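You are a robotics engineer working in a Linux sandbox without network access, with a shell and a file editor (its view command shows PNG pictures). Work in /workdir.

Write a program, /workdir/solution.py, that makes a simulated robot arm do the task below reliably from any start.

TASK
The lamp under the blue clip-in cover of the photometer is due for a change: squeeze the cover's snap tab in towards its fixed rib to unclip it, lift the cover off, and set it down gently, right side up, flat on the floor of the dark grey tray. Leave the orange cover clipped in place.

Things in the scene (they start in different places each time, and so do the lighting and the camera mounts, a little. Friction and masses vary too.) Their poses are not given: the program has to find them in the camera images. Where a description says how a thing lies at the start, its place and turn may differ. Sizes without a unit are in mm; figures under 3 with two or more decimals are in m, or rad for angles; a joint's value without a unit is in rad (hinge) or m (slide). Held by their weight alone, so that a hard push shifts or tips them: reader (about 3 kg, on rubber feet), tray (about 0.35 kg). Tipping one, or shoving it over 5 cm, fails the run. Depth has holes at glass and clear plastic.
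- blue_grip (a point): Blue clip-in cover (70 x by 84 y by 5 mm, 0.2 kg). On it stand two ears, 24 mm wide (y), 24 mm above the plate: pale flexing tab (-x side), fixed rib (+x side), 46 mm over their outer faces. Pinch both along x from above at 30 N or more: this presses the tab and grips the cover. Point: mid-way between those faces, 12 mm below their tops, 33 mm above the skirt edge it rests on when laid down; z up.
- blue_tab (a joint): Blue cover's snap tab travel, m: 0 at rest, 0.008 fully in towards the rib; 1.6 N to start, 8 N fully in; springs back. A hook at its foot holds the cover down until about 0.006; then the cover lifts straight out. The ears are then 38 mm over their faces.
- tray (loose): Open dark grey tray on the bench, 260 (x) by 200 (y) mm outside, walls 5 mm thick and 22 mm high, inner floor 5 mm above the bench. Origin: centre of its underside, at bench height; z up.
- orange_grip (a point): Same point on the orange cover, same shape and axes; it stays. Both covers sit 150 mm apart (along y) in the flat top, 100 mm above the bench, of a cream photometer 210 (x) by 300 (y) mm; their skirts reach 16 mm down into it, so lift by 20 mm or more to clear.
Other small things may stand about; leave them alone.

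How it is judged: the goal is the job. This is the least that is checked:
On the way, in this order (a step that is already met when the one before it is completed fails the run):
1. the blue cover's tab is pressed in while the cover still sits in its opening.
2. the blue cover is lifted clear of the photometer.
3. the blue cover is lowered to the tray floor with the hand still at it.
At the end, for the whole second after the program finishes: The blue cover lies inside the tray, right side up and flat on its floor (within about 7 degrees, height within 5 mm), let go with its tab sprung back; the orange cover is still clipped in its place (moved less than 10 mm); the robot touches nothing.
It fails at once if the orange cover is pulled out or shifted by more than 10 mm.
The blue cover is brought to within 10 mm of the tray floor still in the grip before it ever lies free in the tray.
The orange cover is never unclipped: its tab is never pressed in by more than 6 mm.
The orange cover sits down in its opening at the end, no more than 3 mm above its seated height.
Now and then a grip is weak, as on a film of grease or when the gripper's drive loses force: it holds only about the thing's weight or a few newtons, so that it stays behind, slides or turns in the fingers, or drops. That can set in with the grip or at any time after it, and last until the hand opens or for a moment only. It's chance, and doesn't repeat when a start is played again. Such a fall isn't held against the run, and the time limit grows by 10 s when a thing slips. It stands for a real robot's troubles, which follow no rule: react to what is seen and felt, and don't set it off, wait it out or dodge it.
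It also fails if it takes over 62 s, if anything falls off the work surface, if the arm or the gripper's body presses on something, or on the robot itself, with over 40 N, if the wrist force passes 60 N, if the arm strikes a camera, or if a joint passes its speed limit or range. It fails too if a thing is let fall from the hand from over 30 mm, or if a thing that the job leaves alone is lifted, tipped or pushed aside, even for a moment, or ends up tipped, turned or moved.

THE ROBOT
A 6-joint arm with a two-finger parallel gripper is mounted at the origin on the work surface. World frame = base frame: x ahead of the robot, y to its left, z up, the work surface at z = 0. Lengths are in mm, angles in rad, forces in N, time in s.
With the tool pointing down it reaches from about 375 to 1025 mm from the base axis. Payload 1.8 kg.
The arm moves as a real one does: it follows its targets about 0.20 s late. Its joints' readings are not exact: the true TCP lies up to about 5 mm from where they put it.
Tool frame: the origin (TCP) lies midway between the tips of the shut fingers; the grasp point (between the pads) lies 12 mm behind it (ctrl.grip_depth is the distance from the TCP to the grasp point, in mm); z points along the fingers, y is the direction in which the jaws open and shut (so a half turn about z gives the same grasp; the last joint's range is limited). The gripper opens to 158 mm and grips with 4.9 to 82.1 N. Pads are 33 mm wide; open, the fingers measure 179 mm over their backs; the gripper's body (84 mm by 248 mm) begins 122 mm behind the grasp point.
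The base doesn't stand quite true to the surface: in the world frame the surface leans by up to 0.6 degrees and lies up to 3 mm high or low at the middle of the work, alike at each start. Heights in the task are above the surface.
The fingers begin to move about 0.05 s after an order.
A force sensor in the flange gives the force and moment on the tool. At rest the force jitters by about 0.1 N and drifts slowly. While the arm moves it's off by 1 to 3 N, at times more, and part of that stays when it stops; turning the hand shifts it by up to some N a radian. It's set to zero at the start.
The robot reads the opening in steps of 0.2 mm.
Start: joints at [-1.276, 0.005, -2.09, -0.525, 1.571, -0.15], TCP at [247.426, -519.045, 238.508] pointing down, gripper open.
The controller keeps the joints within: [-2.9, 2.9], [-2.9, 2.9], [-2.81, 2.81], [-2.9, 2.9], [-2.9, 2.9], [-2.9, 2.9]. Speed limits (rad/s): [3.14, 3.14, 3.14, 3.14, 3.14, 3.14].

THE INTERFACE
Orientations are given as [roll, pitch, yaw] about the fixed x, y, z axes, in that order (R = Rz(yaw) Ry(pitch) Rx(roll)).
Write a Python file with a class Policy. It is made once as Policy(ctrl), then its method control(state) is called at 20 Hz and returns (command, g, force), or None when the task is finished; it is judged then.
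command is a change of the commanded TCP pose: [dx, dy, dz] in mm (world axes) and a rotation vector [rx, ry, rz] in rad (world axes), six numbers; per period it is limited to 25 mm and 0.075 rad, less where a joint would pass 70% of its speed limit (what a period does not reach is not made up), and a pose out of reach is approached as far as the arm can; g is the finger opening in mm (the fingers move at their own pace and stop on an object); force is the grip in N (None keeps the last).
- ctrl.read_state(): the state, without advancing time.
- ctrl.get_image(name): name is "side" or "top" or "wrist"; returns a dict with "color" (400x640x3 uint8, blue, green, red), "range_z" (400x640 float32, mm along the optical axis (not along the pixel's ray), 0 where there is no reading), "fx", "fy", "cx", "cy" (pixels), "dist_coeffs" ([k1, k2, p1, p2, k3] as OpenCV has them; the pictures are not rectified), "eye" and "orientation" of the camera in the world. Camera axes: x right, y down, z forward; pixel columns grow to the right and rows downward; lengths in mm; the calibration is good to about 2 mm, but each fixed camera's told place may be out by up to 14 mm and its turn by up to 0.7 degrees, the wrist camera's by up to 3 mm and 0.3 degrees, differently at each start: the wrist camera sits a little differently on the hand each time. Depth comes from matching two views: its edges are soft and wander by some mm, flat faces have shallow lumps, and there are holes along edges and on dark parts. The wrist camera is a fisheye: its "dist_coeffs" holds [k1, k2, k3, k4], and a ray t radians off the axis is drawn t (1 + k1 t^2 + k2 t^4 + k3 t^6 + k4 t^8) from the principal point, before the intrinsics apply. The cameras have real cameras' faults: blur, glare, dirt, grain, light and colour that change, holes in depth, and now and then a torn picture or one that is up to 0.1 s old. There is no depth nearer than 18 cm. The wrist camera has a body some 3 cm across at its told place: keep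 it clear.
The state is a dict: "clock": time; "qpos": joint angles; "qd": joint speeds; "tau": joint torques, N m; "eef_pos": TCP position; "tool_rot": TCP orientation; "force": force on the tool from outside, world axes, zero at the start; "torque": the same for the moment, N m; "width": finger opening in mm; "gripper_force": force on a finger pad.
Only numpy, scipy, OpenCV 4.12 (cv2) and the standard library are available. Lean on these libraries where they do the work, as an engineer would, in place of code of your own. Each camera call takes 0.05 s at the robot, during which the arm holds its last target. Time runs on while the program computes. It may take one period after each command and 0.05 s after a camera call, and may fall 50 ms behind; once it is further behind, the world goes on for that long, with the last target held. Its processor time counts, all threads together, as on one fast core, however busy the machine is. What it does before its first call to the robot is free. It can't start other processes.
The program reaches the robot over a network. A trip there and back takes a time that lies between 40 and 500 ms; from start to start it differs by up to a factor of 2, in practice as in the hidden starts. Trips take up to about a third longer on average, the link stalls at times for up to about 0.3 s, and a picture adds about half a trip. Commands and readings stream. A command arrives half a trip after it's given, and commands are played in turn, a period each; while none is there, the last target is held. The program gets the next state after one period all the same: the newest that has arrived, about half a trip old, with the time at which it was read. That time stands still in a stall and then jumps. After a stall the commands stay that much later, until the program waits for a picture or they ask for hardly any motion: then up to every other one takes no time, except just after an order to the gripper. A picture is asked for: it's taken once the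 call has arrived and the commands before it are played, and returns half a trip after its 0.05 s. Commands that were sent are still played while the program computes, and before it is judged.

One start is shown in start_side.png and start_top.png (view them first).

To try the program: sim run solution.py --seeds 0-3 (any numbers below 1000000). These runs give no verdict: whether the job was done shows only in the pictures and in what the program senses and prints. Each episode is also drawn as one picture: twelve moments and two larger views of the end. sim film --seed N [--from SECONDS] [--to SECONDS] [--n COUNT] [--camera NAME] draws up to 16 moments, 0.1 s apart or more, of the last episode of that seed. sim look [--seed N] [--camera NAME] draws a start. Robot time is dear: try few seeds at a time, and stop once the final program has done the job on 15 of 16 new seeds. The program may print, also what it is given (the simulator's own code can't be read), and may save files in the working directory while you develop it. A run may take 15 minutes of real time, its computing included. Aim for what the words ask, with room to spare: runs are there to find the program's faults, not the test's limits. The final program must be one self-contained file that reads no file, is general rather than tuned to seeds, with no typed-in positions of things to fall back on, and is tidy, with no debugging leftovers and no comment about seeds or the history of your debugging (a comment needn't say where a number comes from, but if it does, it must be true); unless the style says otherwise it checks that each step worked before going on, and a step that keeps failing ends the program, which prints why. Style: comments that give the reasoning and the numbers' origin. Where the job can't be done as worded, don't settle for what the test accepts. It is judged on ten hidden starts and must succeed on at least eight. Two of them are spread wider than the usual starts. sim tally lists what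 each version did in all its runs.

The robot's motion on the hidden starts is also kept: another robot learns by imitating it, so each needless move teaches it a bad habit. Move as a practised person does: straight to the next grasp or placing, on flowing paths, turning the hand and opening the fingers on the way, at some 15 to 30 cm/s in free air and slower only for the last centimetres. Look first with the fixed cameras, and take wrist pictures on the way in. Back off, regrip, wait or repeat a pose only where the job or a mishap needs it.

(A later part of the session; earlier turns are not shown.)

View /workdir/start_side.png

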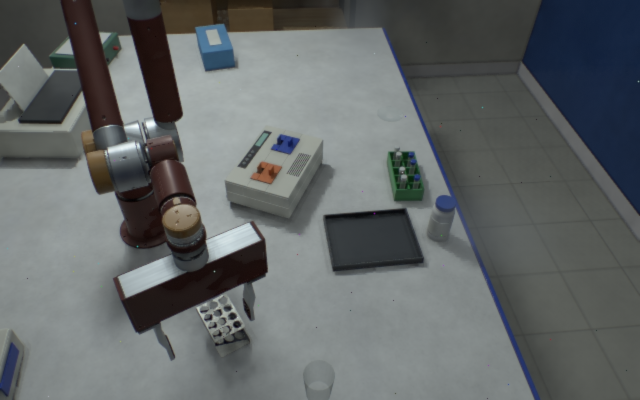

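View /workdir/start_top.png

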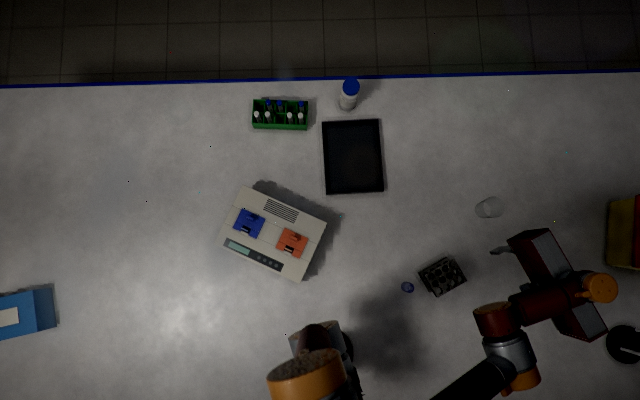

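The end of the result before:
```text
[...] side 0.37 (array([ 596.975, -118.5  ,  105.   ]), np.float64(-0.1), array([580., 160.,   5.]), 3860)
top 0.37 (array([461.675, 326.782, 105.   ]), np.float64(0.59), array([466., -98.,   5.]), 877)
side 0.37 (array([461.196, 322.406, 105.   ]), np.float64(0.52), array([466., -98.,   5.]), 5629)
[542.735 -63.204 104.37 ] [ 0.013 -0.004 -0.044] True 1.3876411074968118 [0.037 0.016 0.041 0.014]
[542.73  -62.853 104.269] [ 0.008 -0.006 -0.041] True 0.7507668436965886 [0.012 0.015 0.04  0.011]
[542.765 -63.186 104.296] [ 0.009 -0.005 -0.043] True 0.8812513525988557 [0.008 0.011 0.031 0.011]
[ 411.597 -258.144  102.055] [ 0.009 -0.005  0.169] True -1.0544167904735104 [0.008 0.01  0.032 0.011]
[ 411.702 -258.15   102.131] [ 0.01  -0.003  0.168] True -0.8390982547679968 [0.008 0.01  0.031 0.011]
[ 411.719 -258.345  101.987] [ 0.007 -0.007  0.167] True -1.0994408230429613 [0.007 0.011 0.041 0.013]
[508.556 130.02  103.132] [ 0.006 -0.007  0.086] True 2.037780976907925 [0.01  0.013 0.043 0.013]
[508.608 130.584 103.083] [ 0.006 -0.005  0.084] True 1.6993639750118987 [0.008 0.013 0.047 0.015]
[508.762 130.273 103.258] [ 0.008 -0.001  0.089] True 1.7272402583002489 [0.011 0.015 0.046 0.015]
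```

```bash
cd /workdir; cat > show.py <<'E'
import sys,pickle,numpy as np
np.set_printoptions(precision=1,suppress=True,linewidth=200,sign=' ',floatmode='fixed')
log,ims=pickle.load(open('d/r_%s.pkl'%sys.argv[1],'rb'))
a,b=(float(sys.argv[2]),float(sys.argv[3])) if len(sys.argv)>2 else (0,99)
k=int(sys.argv[4]) if len(sys.argv)>4 else 1
for st,p,g,ph,t in log[::k]:
    if a<=st['clock']<=b: print('%.2f'%st['clock'],ph[:6],st['eef_pos'],p,g,st['force'],'%.1f %.1f'%(st['width'],st['gripper_force']))
E
cat solution.py devtail.py > dev.py; sim run dev.py --seeds 1-2
```

```text
seed 1: ran (12.82 s, 0.22 s of it while the program computed)
  peaks (forces smoothed over 0.04 s; joint_speed as a share of its limit): {'wrist_N': 7.31, 'joint_speed': 0.25}
  printed:
    floor 4.9025034560661425 [598.20750524 246.56082359   2.06613828] hang 26.475399741209714 [-0.01207826 -0.01671046  0.99978742] 4035 Rectangle(centre=array([598.20750524, 246.56082359,  19.06613828]), yaw=np.float64(-1.1102230246251565e-15), score=0.9131594896316528)
    [603.38367076 247.74124681  26.14746574] [ 0.00518549 -0.00669297  0.16989826] True Rectangle(centre=array([598.20750524, 252.56082359,  19.06613828]), yaw=np.float64(-1.1102230246251565e-15), score=0.9374657869338989)
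    Done: the blue cover lies in the tray.
    log 214704663 cpu [0.51, 0.13, 0.08, 0.16]
seed 2: ran (13.5 s, 0.25 s of it while the program computed)
  peaks (forces smoothed over 0.04 s; joint_speed as a share of its limit): {'wrist_N': 6.78, 'joint_speed': 0.26}
  printed:
    floor 1.2675742060342543 [ 620.7954762  -136.68582311    3.22333981] hang 26.18444366087499 [-0.00926993 -0.01043253  0.99990261] 4007 Rectangle(centre=array([ 626.7954762 , -136.68582311,   20.22333981]), yaw=np.float64(-0.2094395102393205), score=0.6713086366653442)
    [ 622.35926475 -137.38776694   22.4389362 ] [ 0.00653685 -0.00461535  0.08377074] True Rectangle(centre=array([ 626.7954762 , -136.68582311,   20.22333981]), yaw=np.float64(-0.2094395102393205), score=0.6267120242118835)
    Done: the blue cover lies in the tray.
    log 214704660 cpu [0.52, 0.13, 0.1, 0.15]
seed 1 drawn, picture: /workdir/pics/film_13_1.png
seed 2 drawn, picture: /workdir/pics/film_13_2.png
2 run
```

```bash
cd /workdir; python3 show.py 214704663 2.8 14
```

View /workdir/pics/film_13_1.png

```text
2.83 pinch [ 399.3 -243.5  190.2] [ 409.0 -253.9  163.3] 64.0 [-1.5  0.1  0.2] 79.1 0.0
2.88 pinch [ 399.8 -243.9  189.4] [ 410.8 -255.8  156.4] 64.0 [-1.4  0.3  0.5] 69.4 0.0
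2.92 pinch [ 400.4 -244.6  188.0] [ 412.1 -257.2  149.4] 64.0 [-2.2 -0.3  0.4] 65.8 0.0
2.98 pinch [ 401.3 -245.3  186.0] [ 412.9 -258.0  142.1] 64.0 [-2.1  0.1  0.6] 64.7 0.0
3.02 pinch [ 402.6 -246.5  183.3] [ 413.0 -258.1  135.1] 64.0 [-1.0 -0.2  1.5] 64.3 0.0
3.07 pinch [ 404.0 -247.7  180.2] [ 413.0 -258.1  129.2] 64.0 [-2.0  0.0  1.1] 64.1 0.0
3.12 pinch [ 405.8 -249.3  175.6] [ 413.0 -258.1  124.6] 64.0 [-0.5 -0.4  0.9] 64.1 0.0
3.18 pinch [ 408.4 -251.0  168.2] [ 413.0 -258.0  121.3] 64.0 [-1.4 -0.3  0.3] 63.9 0.0
3.23 pinch [ 409.9 -252.1  163.1] [ 413.0 -258.0  118.4] 64.0 [-0.3  0.1 -0.1] 63.9 0.0
3.27 pinch [ 411.3 -253.1  157.7] [ 413.0 -258.0  115.5] 64.0 [-1.3 -0.5  0.2] 63.9 0.0
3.30 pinch [ 412.2 -253.8  153.3] [ 413.1 -258.0  112.6] 64.0 [-1.4 -0.7  0.0] 63.9 0.0
3.37 pinch [ 413.3 -254.6  144.3] [ 413.1 -257.9  109.7] 64.0 [-1.5 -0.1 -0.2] 63.9 0.0
3.42 pinch [ 413.7 -254.8  137.9] [ 413.1 -257.9  107.7] 64.0 [-0.2  0.1  0.1] 63.9 0.0
3.48 pinch [ 413.9 -254.9  131.4] [ 413.1 -257.9  107.1] 64.0 [-0.5  0.1 -0.3] 63.9 0.0
3.53 pinch [ 414.2 -255.0  126.2] [ 413.1 -257.9  107.1] 64.0 [-1.7  0.0 -0.9] 63.9 0.0
3.57 pinch [ 414.4 -255.2  123.6] [ 413.1 -257.9  107.1] 64.0 [-1.5 -0.6 -0.8] 63.9 0.0
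3.62 pinch [ 414.6 -255.3  120.1] [ 413.1 -257.9  107.1] 64.0 [-0.5 -0.4 -0.9] 63.9 0.0
3.67 pinch [ 414.5 -255.8  116.9] [ 413.1 -257.9  107.1] 64.0 [-1.5 -0.1 -0.2] 63.9 0.0
3.73 pinch [ 414.2 -256.2  113.6] [ 413.1 -257.9  107.1] 64.0 [-0.6  0.2 -0.9] 63.9 0.0
3.77 pinch [ 413.9 -256.4  111.3] [ 413.1 -257.9  107.1] 20.0 [-1.2  0.4 -1.0] 63.9 0.0
3.83 pinch [ 413.6 -256.8  109.8] [ 413.1 -257.9  107.1] 20.0 [-1.2  0.1 -1.2] 63.9 0.0
3.88 pinch [ 413.5 -257.1  108.9] [ 413.1 -257.9  107.1] 20.0 [-1.5  0.2 -0.4] 63.9 0.0
3.92 pinch [ 413.5 -257.5  108.5] [ 413.1 -257.9  107.1] 20.0 [-1.2 -0.3  0.3] 63.9 0.0
3.97 pinch [ 413.5 -257.8  108.2] [ 413.1 -257.9  107.1] 20.0 [-1.1 -0.2  0.2] 63.9 0.0
4.02 pinch [ 413.5 -258.0  108.0] [ 413.1 -257.9  107.1] 20.0 [-1.5 -0.2  0.2] 61.9 0.0
4.08 pinch [ 412.7 -258.7  107.8] [ 413.1 -257.9  107.1] 20.0 [-3.4  0.5  0.9] 49.8 1.2
4.12 carry [ 412.9 -258.7  107.7] [ 413.1 -257.9  108.1] 20.0 [-2.3  3.7  9.6] 37.0 49.2
4.17 carry [ 413.9 -258.7  108.3] [ 413.1 -257.9  109.8] 20.0 [-0.4 -0.6  1.0] 37.0 44.9
4.22 carry [ 413.7 -258.7  108.1] [ 413.1 -257.9  112.7] 20.0 [-1.8  0.1  2.8] 37.0 44.9
4.27 carry [ 413.8 -258.7  108.1] [ 413.1 -257.9  115.6] 20.0 [-1.2 -0.5  3.0] 37.0 44.9
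4.33 carry [ 413.8 -258.7  108.1] [ 413.1 -257.9  118.6] 20.0 [-1.8  0.2  3.8] 37.0 44.9
4.38 carry [ 413.8 -258.7  108.1] [ 413.1 -257.9  121.5] 20.0 [-1.9  0.3  3.7] 37.0 45.0
4.42 carry [ 413.8 -258.7  108.1] [ 413.1 -257.9  125.0] 20.0 [-1.9 -0.1  3.9] 37.0 44.9
4.45 carry [ 413.8 -258.7  108.1] [ 413.1 -257.9  129.7] 20.0 [-2.1  0.0  3.6] 37.0 44.9
4.53 carry [ 413.6 -258.5  108.2] [ 413.1 -257.9  135.8] 20.0 [ 0.6 -1.3  0.8] 37.0 45.0
4.58 carry [ 411.8 -257.1  108.2] [ 413.1 -257.7  143.2] 20.0 [ 2.2 -1.5 -2.6] 37.0 44.9
4.63 carry [ 410.6 -257.3  110.1] [ 413.9 -255.6  151.6] 20.0 [ 2.3 -6.2 -4.9] 37.0 44.9
4.67 carry [ 410.6 -257.3  112.5] [ 416.0 -249.9  159.5] 20.0 [ 1.4 -5.5 -4.2] 37.0 44.9
4.72 carry [ 410.6 -257.3  115.5] [ 419.1 -241.3  165.3] 20.0 [ 0.4 -4.7 -3.2] 37.0 44.9
4.77 carry [ 410.5 -257.3  118.1] [ 422.7 -231.7  168.8] 20.0 [ 1.7 -5.5 -4.7] 37.0 44.9
4.81 carry [ 410.5 -257.3  121.5] [ 426.4 -221.7  170.7] 20.0 [ 0.8 -4.8 -3.4] 37.0 44.9
4.87 carry [ 410.8 -255.6  126.5] [ 430.1 -211.5  171.7] 20.0 [-0.2 -0.7 -2.2] 37.0 44.9
4.91 carry [ 410.3 -253.6  130.1] [ 433.8 -201.3  172.0] 20.0 [-0.8  0.9 -4.3] 37.0 44.9
4.96 carry [ 408.9 -253.8  135.8] [ 437.6 -191.2  172.0] 20.0 [-3.6 -2.9 -4.0] 37.0 44.9
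5.03 carry [ 411.5 -250.7  145.4] [ 441.3 -181.0  172.0] 20.0 [-1.5 -2.2 -2.0] 37.0 44.9
5.08 carry [ 414.4 -245.8  152.1] [ 445.0 -170.8  172.0] 20.0 [-1.6 -1.0 -1.2] 37.0 44.9
5.12 carry [ 416.7 -239.8  157.1] [ 448.8 -160.6  172.0] 20.0 [-1.2 -2.5 -0.6] 37.0 44.9
5.17 carry [ 419.2 -233.1  160.1] [ 452.5 -150.4  172.0] 20.0 [-1.6 -1.4 -1.0] 37.0 44.9
5.22 carry [ 422.8 -222.8  163.0] [ 456.2 -140.2  172.0] 20.0 [-1.0  0.2 -1.5] 37.0 44.9
5.28 carry [ 425.9 -213.7  164.7] [ 460.0 -130.0  172.0] 20.0 [-1.0 -1.6 -2.4] 37.0 44.9
5.33 carry [ 430.4 -202.7  166.3] [ 463.7 -119.8  172.0] 20.0 [-2.1 -1.0 -2.2] 37.0 44.9
5.37 carry [ 433.0 -196.5  167.1] [ 467.5 -109.7  172.0] 20.0 [-1.6 -0.6 -1.6] 37.0 44.9
5.42 carry [ 437.7 -185.4  168.1] [471.2 -99.5 172.0] 20.0 [-1.6 -1.2 -2.7] 37.0 44.9
5.47 carry [ 440.9 -177.1  168.5] [474.9 -89.3 172.0] 20.0 [-1.3 -0.7 -2.0] 37.0 44.9
5.53 carry [ 445.8 -163.8  168.8] [478.7 -79.1 172.0] 20.0 [-0.4 -0.4 -1.7] 37.0 44.9
5.58 carry [ 448.9 -155.3  168.7] [482.4 -68.9 172.0] 20.0 [-0.4 -0.9 -1.8] 37.0 44.9
5.62 carry [ 452.2 -145.0  168.6] [486.2 -58.7 172.0] 20.0 [-1.8 -0.3 -2.1] 37.0 44.9
5.67 carry [ 455.4 -134.7  168.6] [489.9 -48.5 172.0] 20.0 [-0.9  0.1 -2.3] 37.0 44.9
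5.73 carry [ 459.4 -122.7  169.1] [493.6 -38.3 172.0] 20.0 [-2.1  0.7 -2.1] 37.0 44.9
5.78 carry [ 462.7 -114.4  169.7] [497.4 -28.1 172.0] 20.0 [-1.6  0.2 -2.2] 37.0 44.9
5.82 carry [ 466.0 -106.0  170.2] [501.1 -18.0 172.0] 20.0 [-1.4 -0.4 -2.4] 37.0 44.9
5.85 carry [468.4 -99.4 170.2] [504.9  -7.8 172.0] 20.0 [-1.4 -1.2 -2.2] 37.0 44.9
5.90 carry [471.8 -89.2 169.9] [ 508.6    2.4  172.0] 20.0 [-2.1  0.1 -2.3] 37.0 44.9
5.97 carry [476.9 -74.0 169.6] [ 512.3   12.6  172.0] 20.0 [-3.0 -1.1 -2.5] 37.0 44.9
6.03 carry [480.5 -63.9 169.5] [ 516.1   22.8  172.0] 20.0 [-0.7 -1.1 -1.9] 37.0 44.9
6.08 carry [484.0 -53.8 169.3] [ 519.8   33.0  172.0] 20.0 [-1.0 -1.3 -1.0] 37.0 44.9
6.12 carry [487.4 -43.7 169.1] [ 523.6   43.2  172.0] 20.0 [-1.1  0.1 -2.2] 37.0 44.9
6.18 carry [491.5 -31.9 168.9] [ 527.3   53.4  172.0] 20.0 [-1.2 -0.5 -2.2] 37.0 44.9
6.22 carry [493.8 -25.2 168.8] [ 531.0   63.5  172.0] 20.0 [-1.3  0.2 -1.1] 37.0 44.9
6.26 carry [496.8 -16.8 168.7] [ 534.8   73.7  172.0] 20.0 [-1.5  0.3 -1.8] 37.0 44.9
6.33 carry [501.9  -3.4 168.7] [ 538.5   83.9  172.0] 20.0 [-1.8 -0.6 -2.9] 37.0 44.9
6.36 carry [ 504.6    3.3  168.8] [ 542.3   94.1  172.0] 20.0 [-1.2  0.1 -2.4] 37.0 44.9
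6.42 carry [ 509.6   16.6  168.8] [ 546.0  104.3  172.0] 20.0 [-0.3  0.5 -1.9] 37.0 44.9
6.47 carry [ 513.4   26.6  168.7] [ 549.7  114.5  172.0] 20.0 [-0.1 -0.9 -3.1] 37.0 44.9
6.52 carry [ 516.5   35.0  168.7] [ 553.5  124.7  172.0] 20.0 [-1.5 -0.9 -2.1] 37.0 44.9
6.58 carry [ 520.9   46.7  168.7] [ 557.2  134.9  172.0] 20.0 [-1.9 -0.2 -1.8] 37.0 44.9
6.62 carry [ 524.1   55.0  168.7] [ 560.9  145.0  172.0] 20.0 [-1.4 -0.1 -2.6] 37.0 44.9
6.67 carry [ 528.5   66.7  168.6] [ 564.7  155.2  172.0] 20.0 [-1.9 -1.3 -2.2] 37.0 44.9
6.72 carry [ 531.8   75.1  168.7] [ 568.4  165.4  172.0] 20.0 [-1.8 -2.1 -2.0] 37.0 44.9
6.78 carry [ 536.4   86.8  168.7] [ 572.2  175.6  171.9] 20.0 [-1.7  0.1 -2.6] 37.0 44.9
6.83 carry [ 541.1   98.5  168.8] [ 575.9  185.8  171.3] 20.0 [-1.7 -0.1 -3.7] 37.0 44.9
6.88 carry [ 544.5  106.9  168.9] [ 579.6  195.9  169.8] 20.0 [-0.7 -0.9 -2.0] 37.0 44.9
6.93 carry [ 549.3  118.6  169.2] [ 583.2  205.7  167.2] 20.0 [-2.2 -0.3 -2.0] 37.0 44.9
6.96 carry [ 551.4  123.7  169.2] [ 586.7  215.2  163.2] 20.0 [-2.0 -0.0 -1.9] 37.0 44.9
7.03 carry [ 557.1  137.2  169.6] [ 589.9  224.0  157.7] 20.0 [-1.5 -0.7 -2.0] 37.0 44.9
7.08 carry [ 562.2  149.0  169.9] [ 592.7  231.6  150.5] 20.0 [-1.5 -0.4 -1.7] 37.0 44.9
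7.12 carry [ 565.1  155.8  170.0] [ 594.9  237.7  141.8] 20.0 [-2.0  0.8 -0.9] 37.0 44.9
7.17 carry [ 569.8  167.6  169.6] [ 596.5  242.0  132.0] 20.0 [-2.0 -0.2 -1.7] 37.0 44.9
7.22 carry [ 573.5  177.6  168.4] [ 597.6  244.8  121.6] 20.0 [-1.2 -1.2 -2.4] 37.0 44.9
7.28 carry [ 576.7  187.4  166.2] [ 598.1  246.2  110.9] 20.0 [-0.4 -1.2 -1.3] 37.0 44.9
7.33 carry [ 579.6  198.3  161.9] [ 598.2  246.6  100.9] 20.0 [-1.6 -0.4 -0.8] 37.0 44.9
7.36 carry [ 580.8  202.8  159.5] [ 598.2  246.6   92.2] 20.0 [-2.8 -0.6 -0.7] 37.0 44.9
7.43 carry [ 585.3  215.2  151.2] [ 598.2  246.6   84.8] 20.0 [-1.0  0.6 -1.3] 37.0 44.9
7.47 carry [ 587.8  221.1  145.7] [ 598.2  246.6   78.8] 20.0 [-0.6  0.3  0.2] 37.0 44.9
7.53 carry [ 590.1  227.0  137.9] [ 598.2  246.6   74.1] 20.0 [-1.4 -0.1 -1.2] 37.0 44.9
7.57 carry [ 591.4  230.9  130.4] [ 598.2  246.6   70.8] 20.0 [-1.3  0.4 -1.4] 37.0 44.9
7.60 carry [ 592.0  233.3  123.9] [ 598.2  246.6   69.1] 20.0 [-1.3  0.6 -2.3] 37.0 44.9
7.67 carry [ 594.0  237.2  110.2] [ 598.2  246.6   68.1] 20.0 [-1.3 -0.7 -3.2] 37.0 44.9
7.72 set_do [ 596.3  239.0  102.8] [ 598.2  246.6   68.1] 20.0 [ 0.1 -0.3 -1.5] 37.0 44.9
7.78 set_do [ 597.7  240.1   95.6] [ 598.2  246.6   68.1] 20.0 [-0.4 -0.4 -1.0] 37.0 44.9
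7.82 set_do [ 597.7  240.7   89.4] [ 598.2  246.6   67.4] 20.0 [-1.6  0.0 -1.0] 37.0 44.9
8.17 set_do [ 598.7  245.7   69.9] [ 598.2  246.6   65.5] 20.0 [-0.7 -0.3 -1.8] 37.0 44.9
8.21 set_do [ 598.6  246.2   69.6] [ 598.2  246.6   62.3] 20.0 [-1.1  0.1 -2.1] 37.0 44.9
8.25 set_do [ 598.5  246.5   69.3] [ 598.2  246.6   57.7] 20.0 [-1.6  0.0 -2.0] 37.0 44.9
8.28 set_do [ 598.4  246.7   69.1] [ 598.2  246.6   52.3] 20.0 [-1.7 -0.2 -1.8] 37.0 44.9
8.36 set_do [ 598.5  246.8   68.8] [ 598.2  246.6   47.8] 20.0 [-1.4 -1.0 -1.7] 37.0 44.9
8.40 set_do [ 598.6  246.9   68.5] [ 598.2  246.6   44.6] 20.0 [-1.1 -0.5 -1.4] 37.0 44.9
8.46 set_do [ 598.7  247.1   67.6] [ 598.2  246.6   41.6] 20.0 [-1.6 -0.4 -1.4] 37.0 44.9
8.51 set_do [ 598.9  247.1   66.2] [ 598.2  246.6   38.7] 20.0 [-1.3 -0.5 -1.0] 37.0 44.9
8.55 set_do [ 599.0  247.2   64.3] [ 598.2  246.6   35.8] 20.0 [-1.4 -0.0 -0.6] 37.0 44.9
8.61 set_do [ 599.0  247.1   60.3] [ 598.2  246.6   33.0] 20.0 [-1.2  0.7 -1.5] 37.0 44.9
8.66 set_do [ 598.5  246.9   56.1] [ 598.2  246.6   31.0] 20.0 [-1.4 -0.3 -2.2] 37.0 44.9
8.71 set_do [ 597.8  246.7   51.7] [ 598.2  246.6   30.4] 20.0 [-1.1 -0.6 -2.4] 37.0 44.9
8.76 set_do [ 597.5  246.6   47.8] [ 598.2  246.6   30.4] 20.0 [-1.1 -0.2 -2.6] 37.0 44.9
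8.82 set_do [ 597.6  246.7   44.1] [ 598.2  246.6   30.4] 20.0 [-1.4 -1.0 -1.8] 37.0 44.9
8.85 set_do [ 597.9  246.7   42.2] [ 598.2  246.6   30.4] 20.0 [-1.0 -0.5 -1.5] 37.0 44.9
8.92 set_do [ 598.2  246.7   38.5] [ 598.2  246.6   30.4] 20.0 [-2.0 -0.1 -2.2] 37.0 44.9
8.96 set_do [ 598.0  246.7   36.2] [ 598.2  246.6   30.4] 20.0 [-1.7  0.1 -2.7] 37.0 44.9
9.01 set_do [ 597.8  246.6   34.0] [ 598.2  246.6   30.4] 20.0 [-1.0 -0.5 -3.1] 37.0 44.9
9.03 set_do [ 597.7  246.6   33.1] [ 598.2  246.6   30.4] 20.0 [-1.0 -0.8 -2.9] 37.0 44.9
9.12 set_do [ 598.5  246.7   32.4] [ 598.2  246.6   30.4] 20.0 [-1.7 -1.4  0.5] 37.0 45.0
9.16 set_do [ 599.2  247.0   32.4] [ 598.2  246.6   30.4] 20.0 [-0.9 -0.6  1.5] 37.0 45.0
9.21 set_do [ 599.2  247.0   32.3] [ 598.2  246.6   30.4] 20.0 [-2.3 -0.7  3.6] 37.0 44.9
9.26 set_do [ 599.4  247.1   32.3] [ 598.2  246.6   30.4] 20.0 [-2.1 -0.4  3.8] 37.0 44.9
9.31 set_do [ 599.6  247.1   32.3] [ 598.2  246.6   30.4] 20.0 [-2.2 -0.1  4.1] 37.0 45.0
9.36 set_do [ 599.7  247.1   32.2] [ 598.2  246.6   30.4] 20.0 [-2.5 -0.5  5.2] 37.0 45.0
9.40 set_do [ 599.7  247.1   32.2] [ 598.2  246.6   30.4] 20.0 [-2.8 -0.5  5.6] 37.0 45.0
9.46 set_do [ 599.8  247.1   32.1] [ 598.2  246.6   30.4] 20.0 [-3.0 -0.7  6.6] 37.0 45.0
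9.50 set_do [ 599.7  247.1   32.1] [ 598.2  246.6   30.4] 20.0 [-3.1 -0.7  7.0] 37.0 45.0
9.57 set_do [ 599.8  247.1   32.1] [ 598.2  246.6   30.4] 20.0 [-3.1 -0.9  7.4] 37.0 45.0
9.61 set_do [ 599.8  247.1   32.1] [ 598.2  246.6   30.4] 20.0 [-3.3 -0.6  7.4] 37.0 45.0
9.66 set_do [ 599.8  247.1   32.1] [ 598.2  246.6   30.4] 20.0 [-3.5 -0.8  7.5] 37.0 45.0
9.70 set_do [ 599.8  247.1   32.1] [ 598.2  246.6   30.4] 20.0 [-3.3 -0.6  7.5] 37.0 45.0
9.76 set_do [ 599.8  247.1   32.1] [ 598.2  246.6   30.4] 20.0 [-3.4 -0.7  7.6] 37.0 45.0
9.80 set_do [ 599.8  247.1   32.1] [ 598.2  246.6   30.4] 20.0 [-3.5 -0.7  7.6] 37.0 45.0
9.86 set_do [ 599.8  247.1   32.1] [ 598.2  246.6   30.4] 20.0 [-3.4 -0.6  7.5] 37.0 45.0
9.92 set_do [ 599.8  247.1   32.1] [ 598.2  246.6   30.4] 20.0 [-3.5 -0.9  7.4] 37.0 45.0
9.96 let_go [ 599.8  247.1   32.1] [ 598.2  246.6   30.4] 64.0 [-3.5 -0.7  7.7] 37.0 45.0
9.99 let_go [ 599.8  247.1   32.1] [ 598.2  246.6   30.4] 64.0 [-3.7 -0.8  7.4] 37.0 45.0
10.06 let_go [ 599.8  247.1   32.1] [ 598.2  246.6   30.4] 64.0 [-3.5 -0.7  7.4] 37.0 45.0
10.08 let_go [ 599.8  247.1   32.1] [ 598.2  246.6   30.4] 64.0 [-3.2 -0.7  7.6] 37.0 45.0
10.16 let_go [ 599.8  247.1   32.1] [ 598.2  246.6   30.4] 64.0 [-3.4 -0.9  7.5] 37.0 45.0
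10.21 let_go [ 599.3  247.1   31.6] [ 598.2  246.6   30.4] 64.0 [-3.5 -1.3  5.5] 42.1 3.3
10.26 let_go [ 598.6  246.8   30.8] [ 598.2  246.6   31.0] 100.0 [-1.1 -1.0  0.3] 53.4 0.0
10.30 let_go [ 598.0  246.8   30.2] [ 598.2  246.6   32.9] 100.0 [-0.9 -0.3 -0.5] 59.6 0.0
10.36 let_go [ 597.8  246.7   30.0] [ 598.2  246.6   36.0] 100.0 [-1.3 -0.3  0.0] 62.8 0.0
10.41 let_go [ 597.9  246.7   30.1] [ 598.2  246.6   40.4] 100.0 [-1.0 -0.4  0.4] 63.5 0.0
10.44 let_go [ 597.9  246.7   30.1] [ 598.2  246.6   46.0] 100.0 [-0.8 -0.4  0.7] 63.7 0.0
10.52 let_go [ 597.8  246.7   30.0] [ 598.2  246.6   52.9] 100.0 [-0.9 -0.4  0.5] 70.5 0.0
10.56 let_go [ 597.8  246.7   30.0] [ 598.2  246.6   61.0] 100.0 [-1.1 -0.2  0.2] 80.3 0.0
10.61 let_go [ 597.9  246.7   30.1] [ 598.2  246.6   70.4] 100.0 [-0.6 -0.1  0.1] 92.3 0.0
10.66 let_go [ 597.8  246.6   30.2] [ 598.2  246.6   79.8] 100.0 [-0.4 -0.0 -0.1] 97.4 0.0
10.72 let_go [ 596.5  246.1   31.5] [ 598.2  246.6   87.9] 100.0 [-1.3 -1.1 -1.1] 99.3 0.0
10.74 let_go [ 596.1  246.1   32.9] [ 598.2  246.6   94.8] 100.0 [-0.8 -0.6 -1.4] 99.5 0.0
10.80 let_go [ 595.5  246.1   37.7] [ 598.2  246.6  100.4] 100.0 [-1.1  0.3 -1.2] 99.8 0.0
10.87 let_go [ 594.5  245.7   44.9] [ 598.2  246.6  104.8] 100.0 [-2.2 -0.5 -1.1] 100.0 0.0
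10.90 let_go [ 594.4  245.7   49.4] [ 598.2  246.6  107.9] 100.0 [-1.6 -0.3 -1.2] 100.0 0.0
10.97 let_go [ 595.3  246.1   60.5] [ 598.2  246.6  109.8] 100.0 [-1.0  0.4  0.8] 100.0 0.0
11.00 let_go [ 596.0  246.2   66.3] [ 598.2  246.6  110.4] 100.0 [-0.9 -1.2 -0.1] 100.0 0.0
11.04 let_go [ 596.6  246.3   73.2] [ 598.2  246.6  110.4] 100.0 [-1.7 -0.8  0.5] 100.0 0.0
11.10 let_go [ 596.8  246.4   82.0] [ 598.2  246.6  110.4] 100.0 [-1.6 -0.4 -0.0] 100.0 0.0
11.16  [ 596.9  246.5   89.6] [ 598.2  246.6  110.4] 100.0 [-1.0 -0.5  0.3] 100.0 0.0
```

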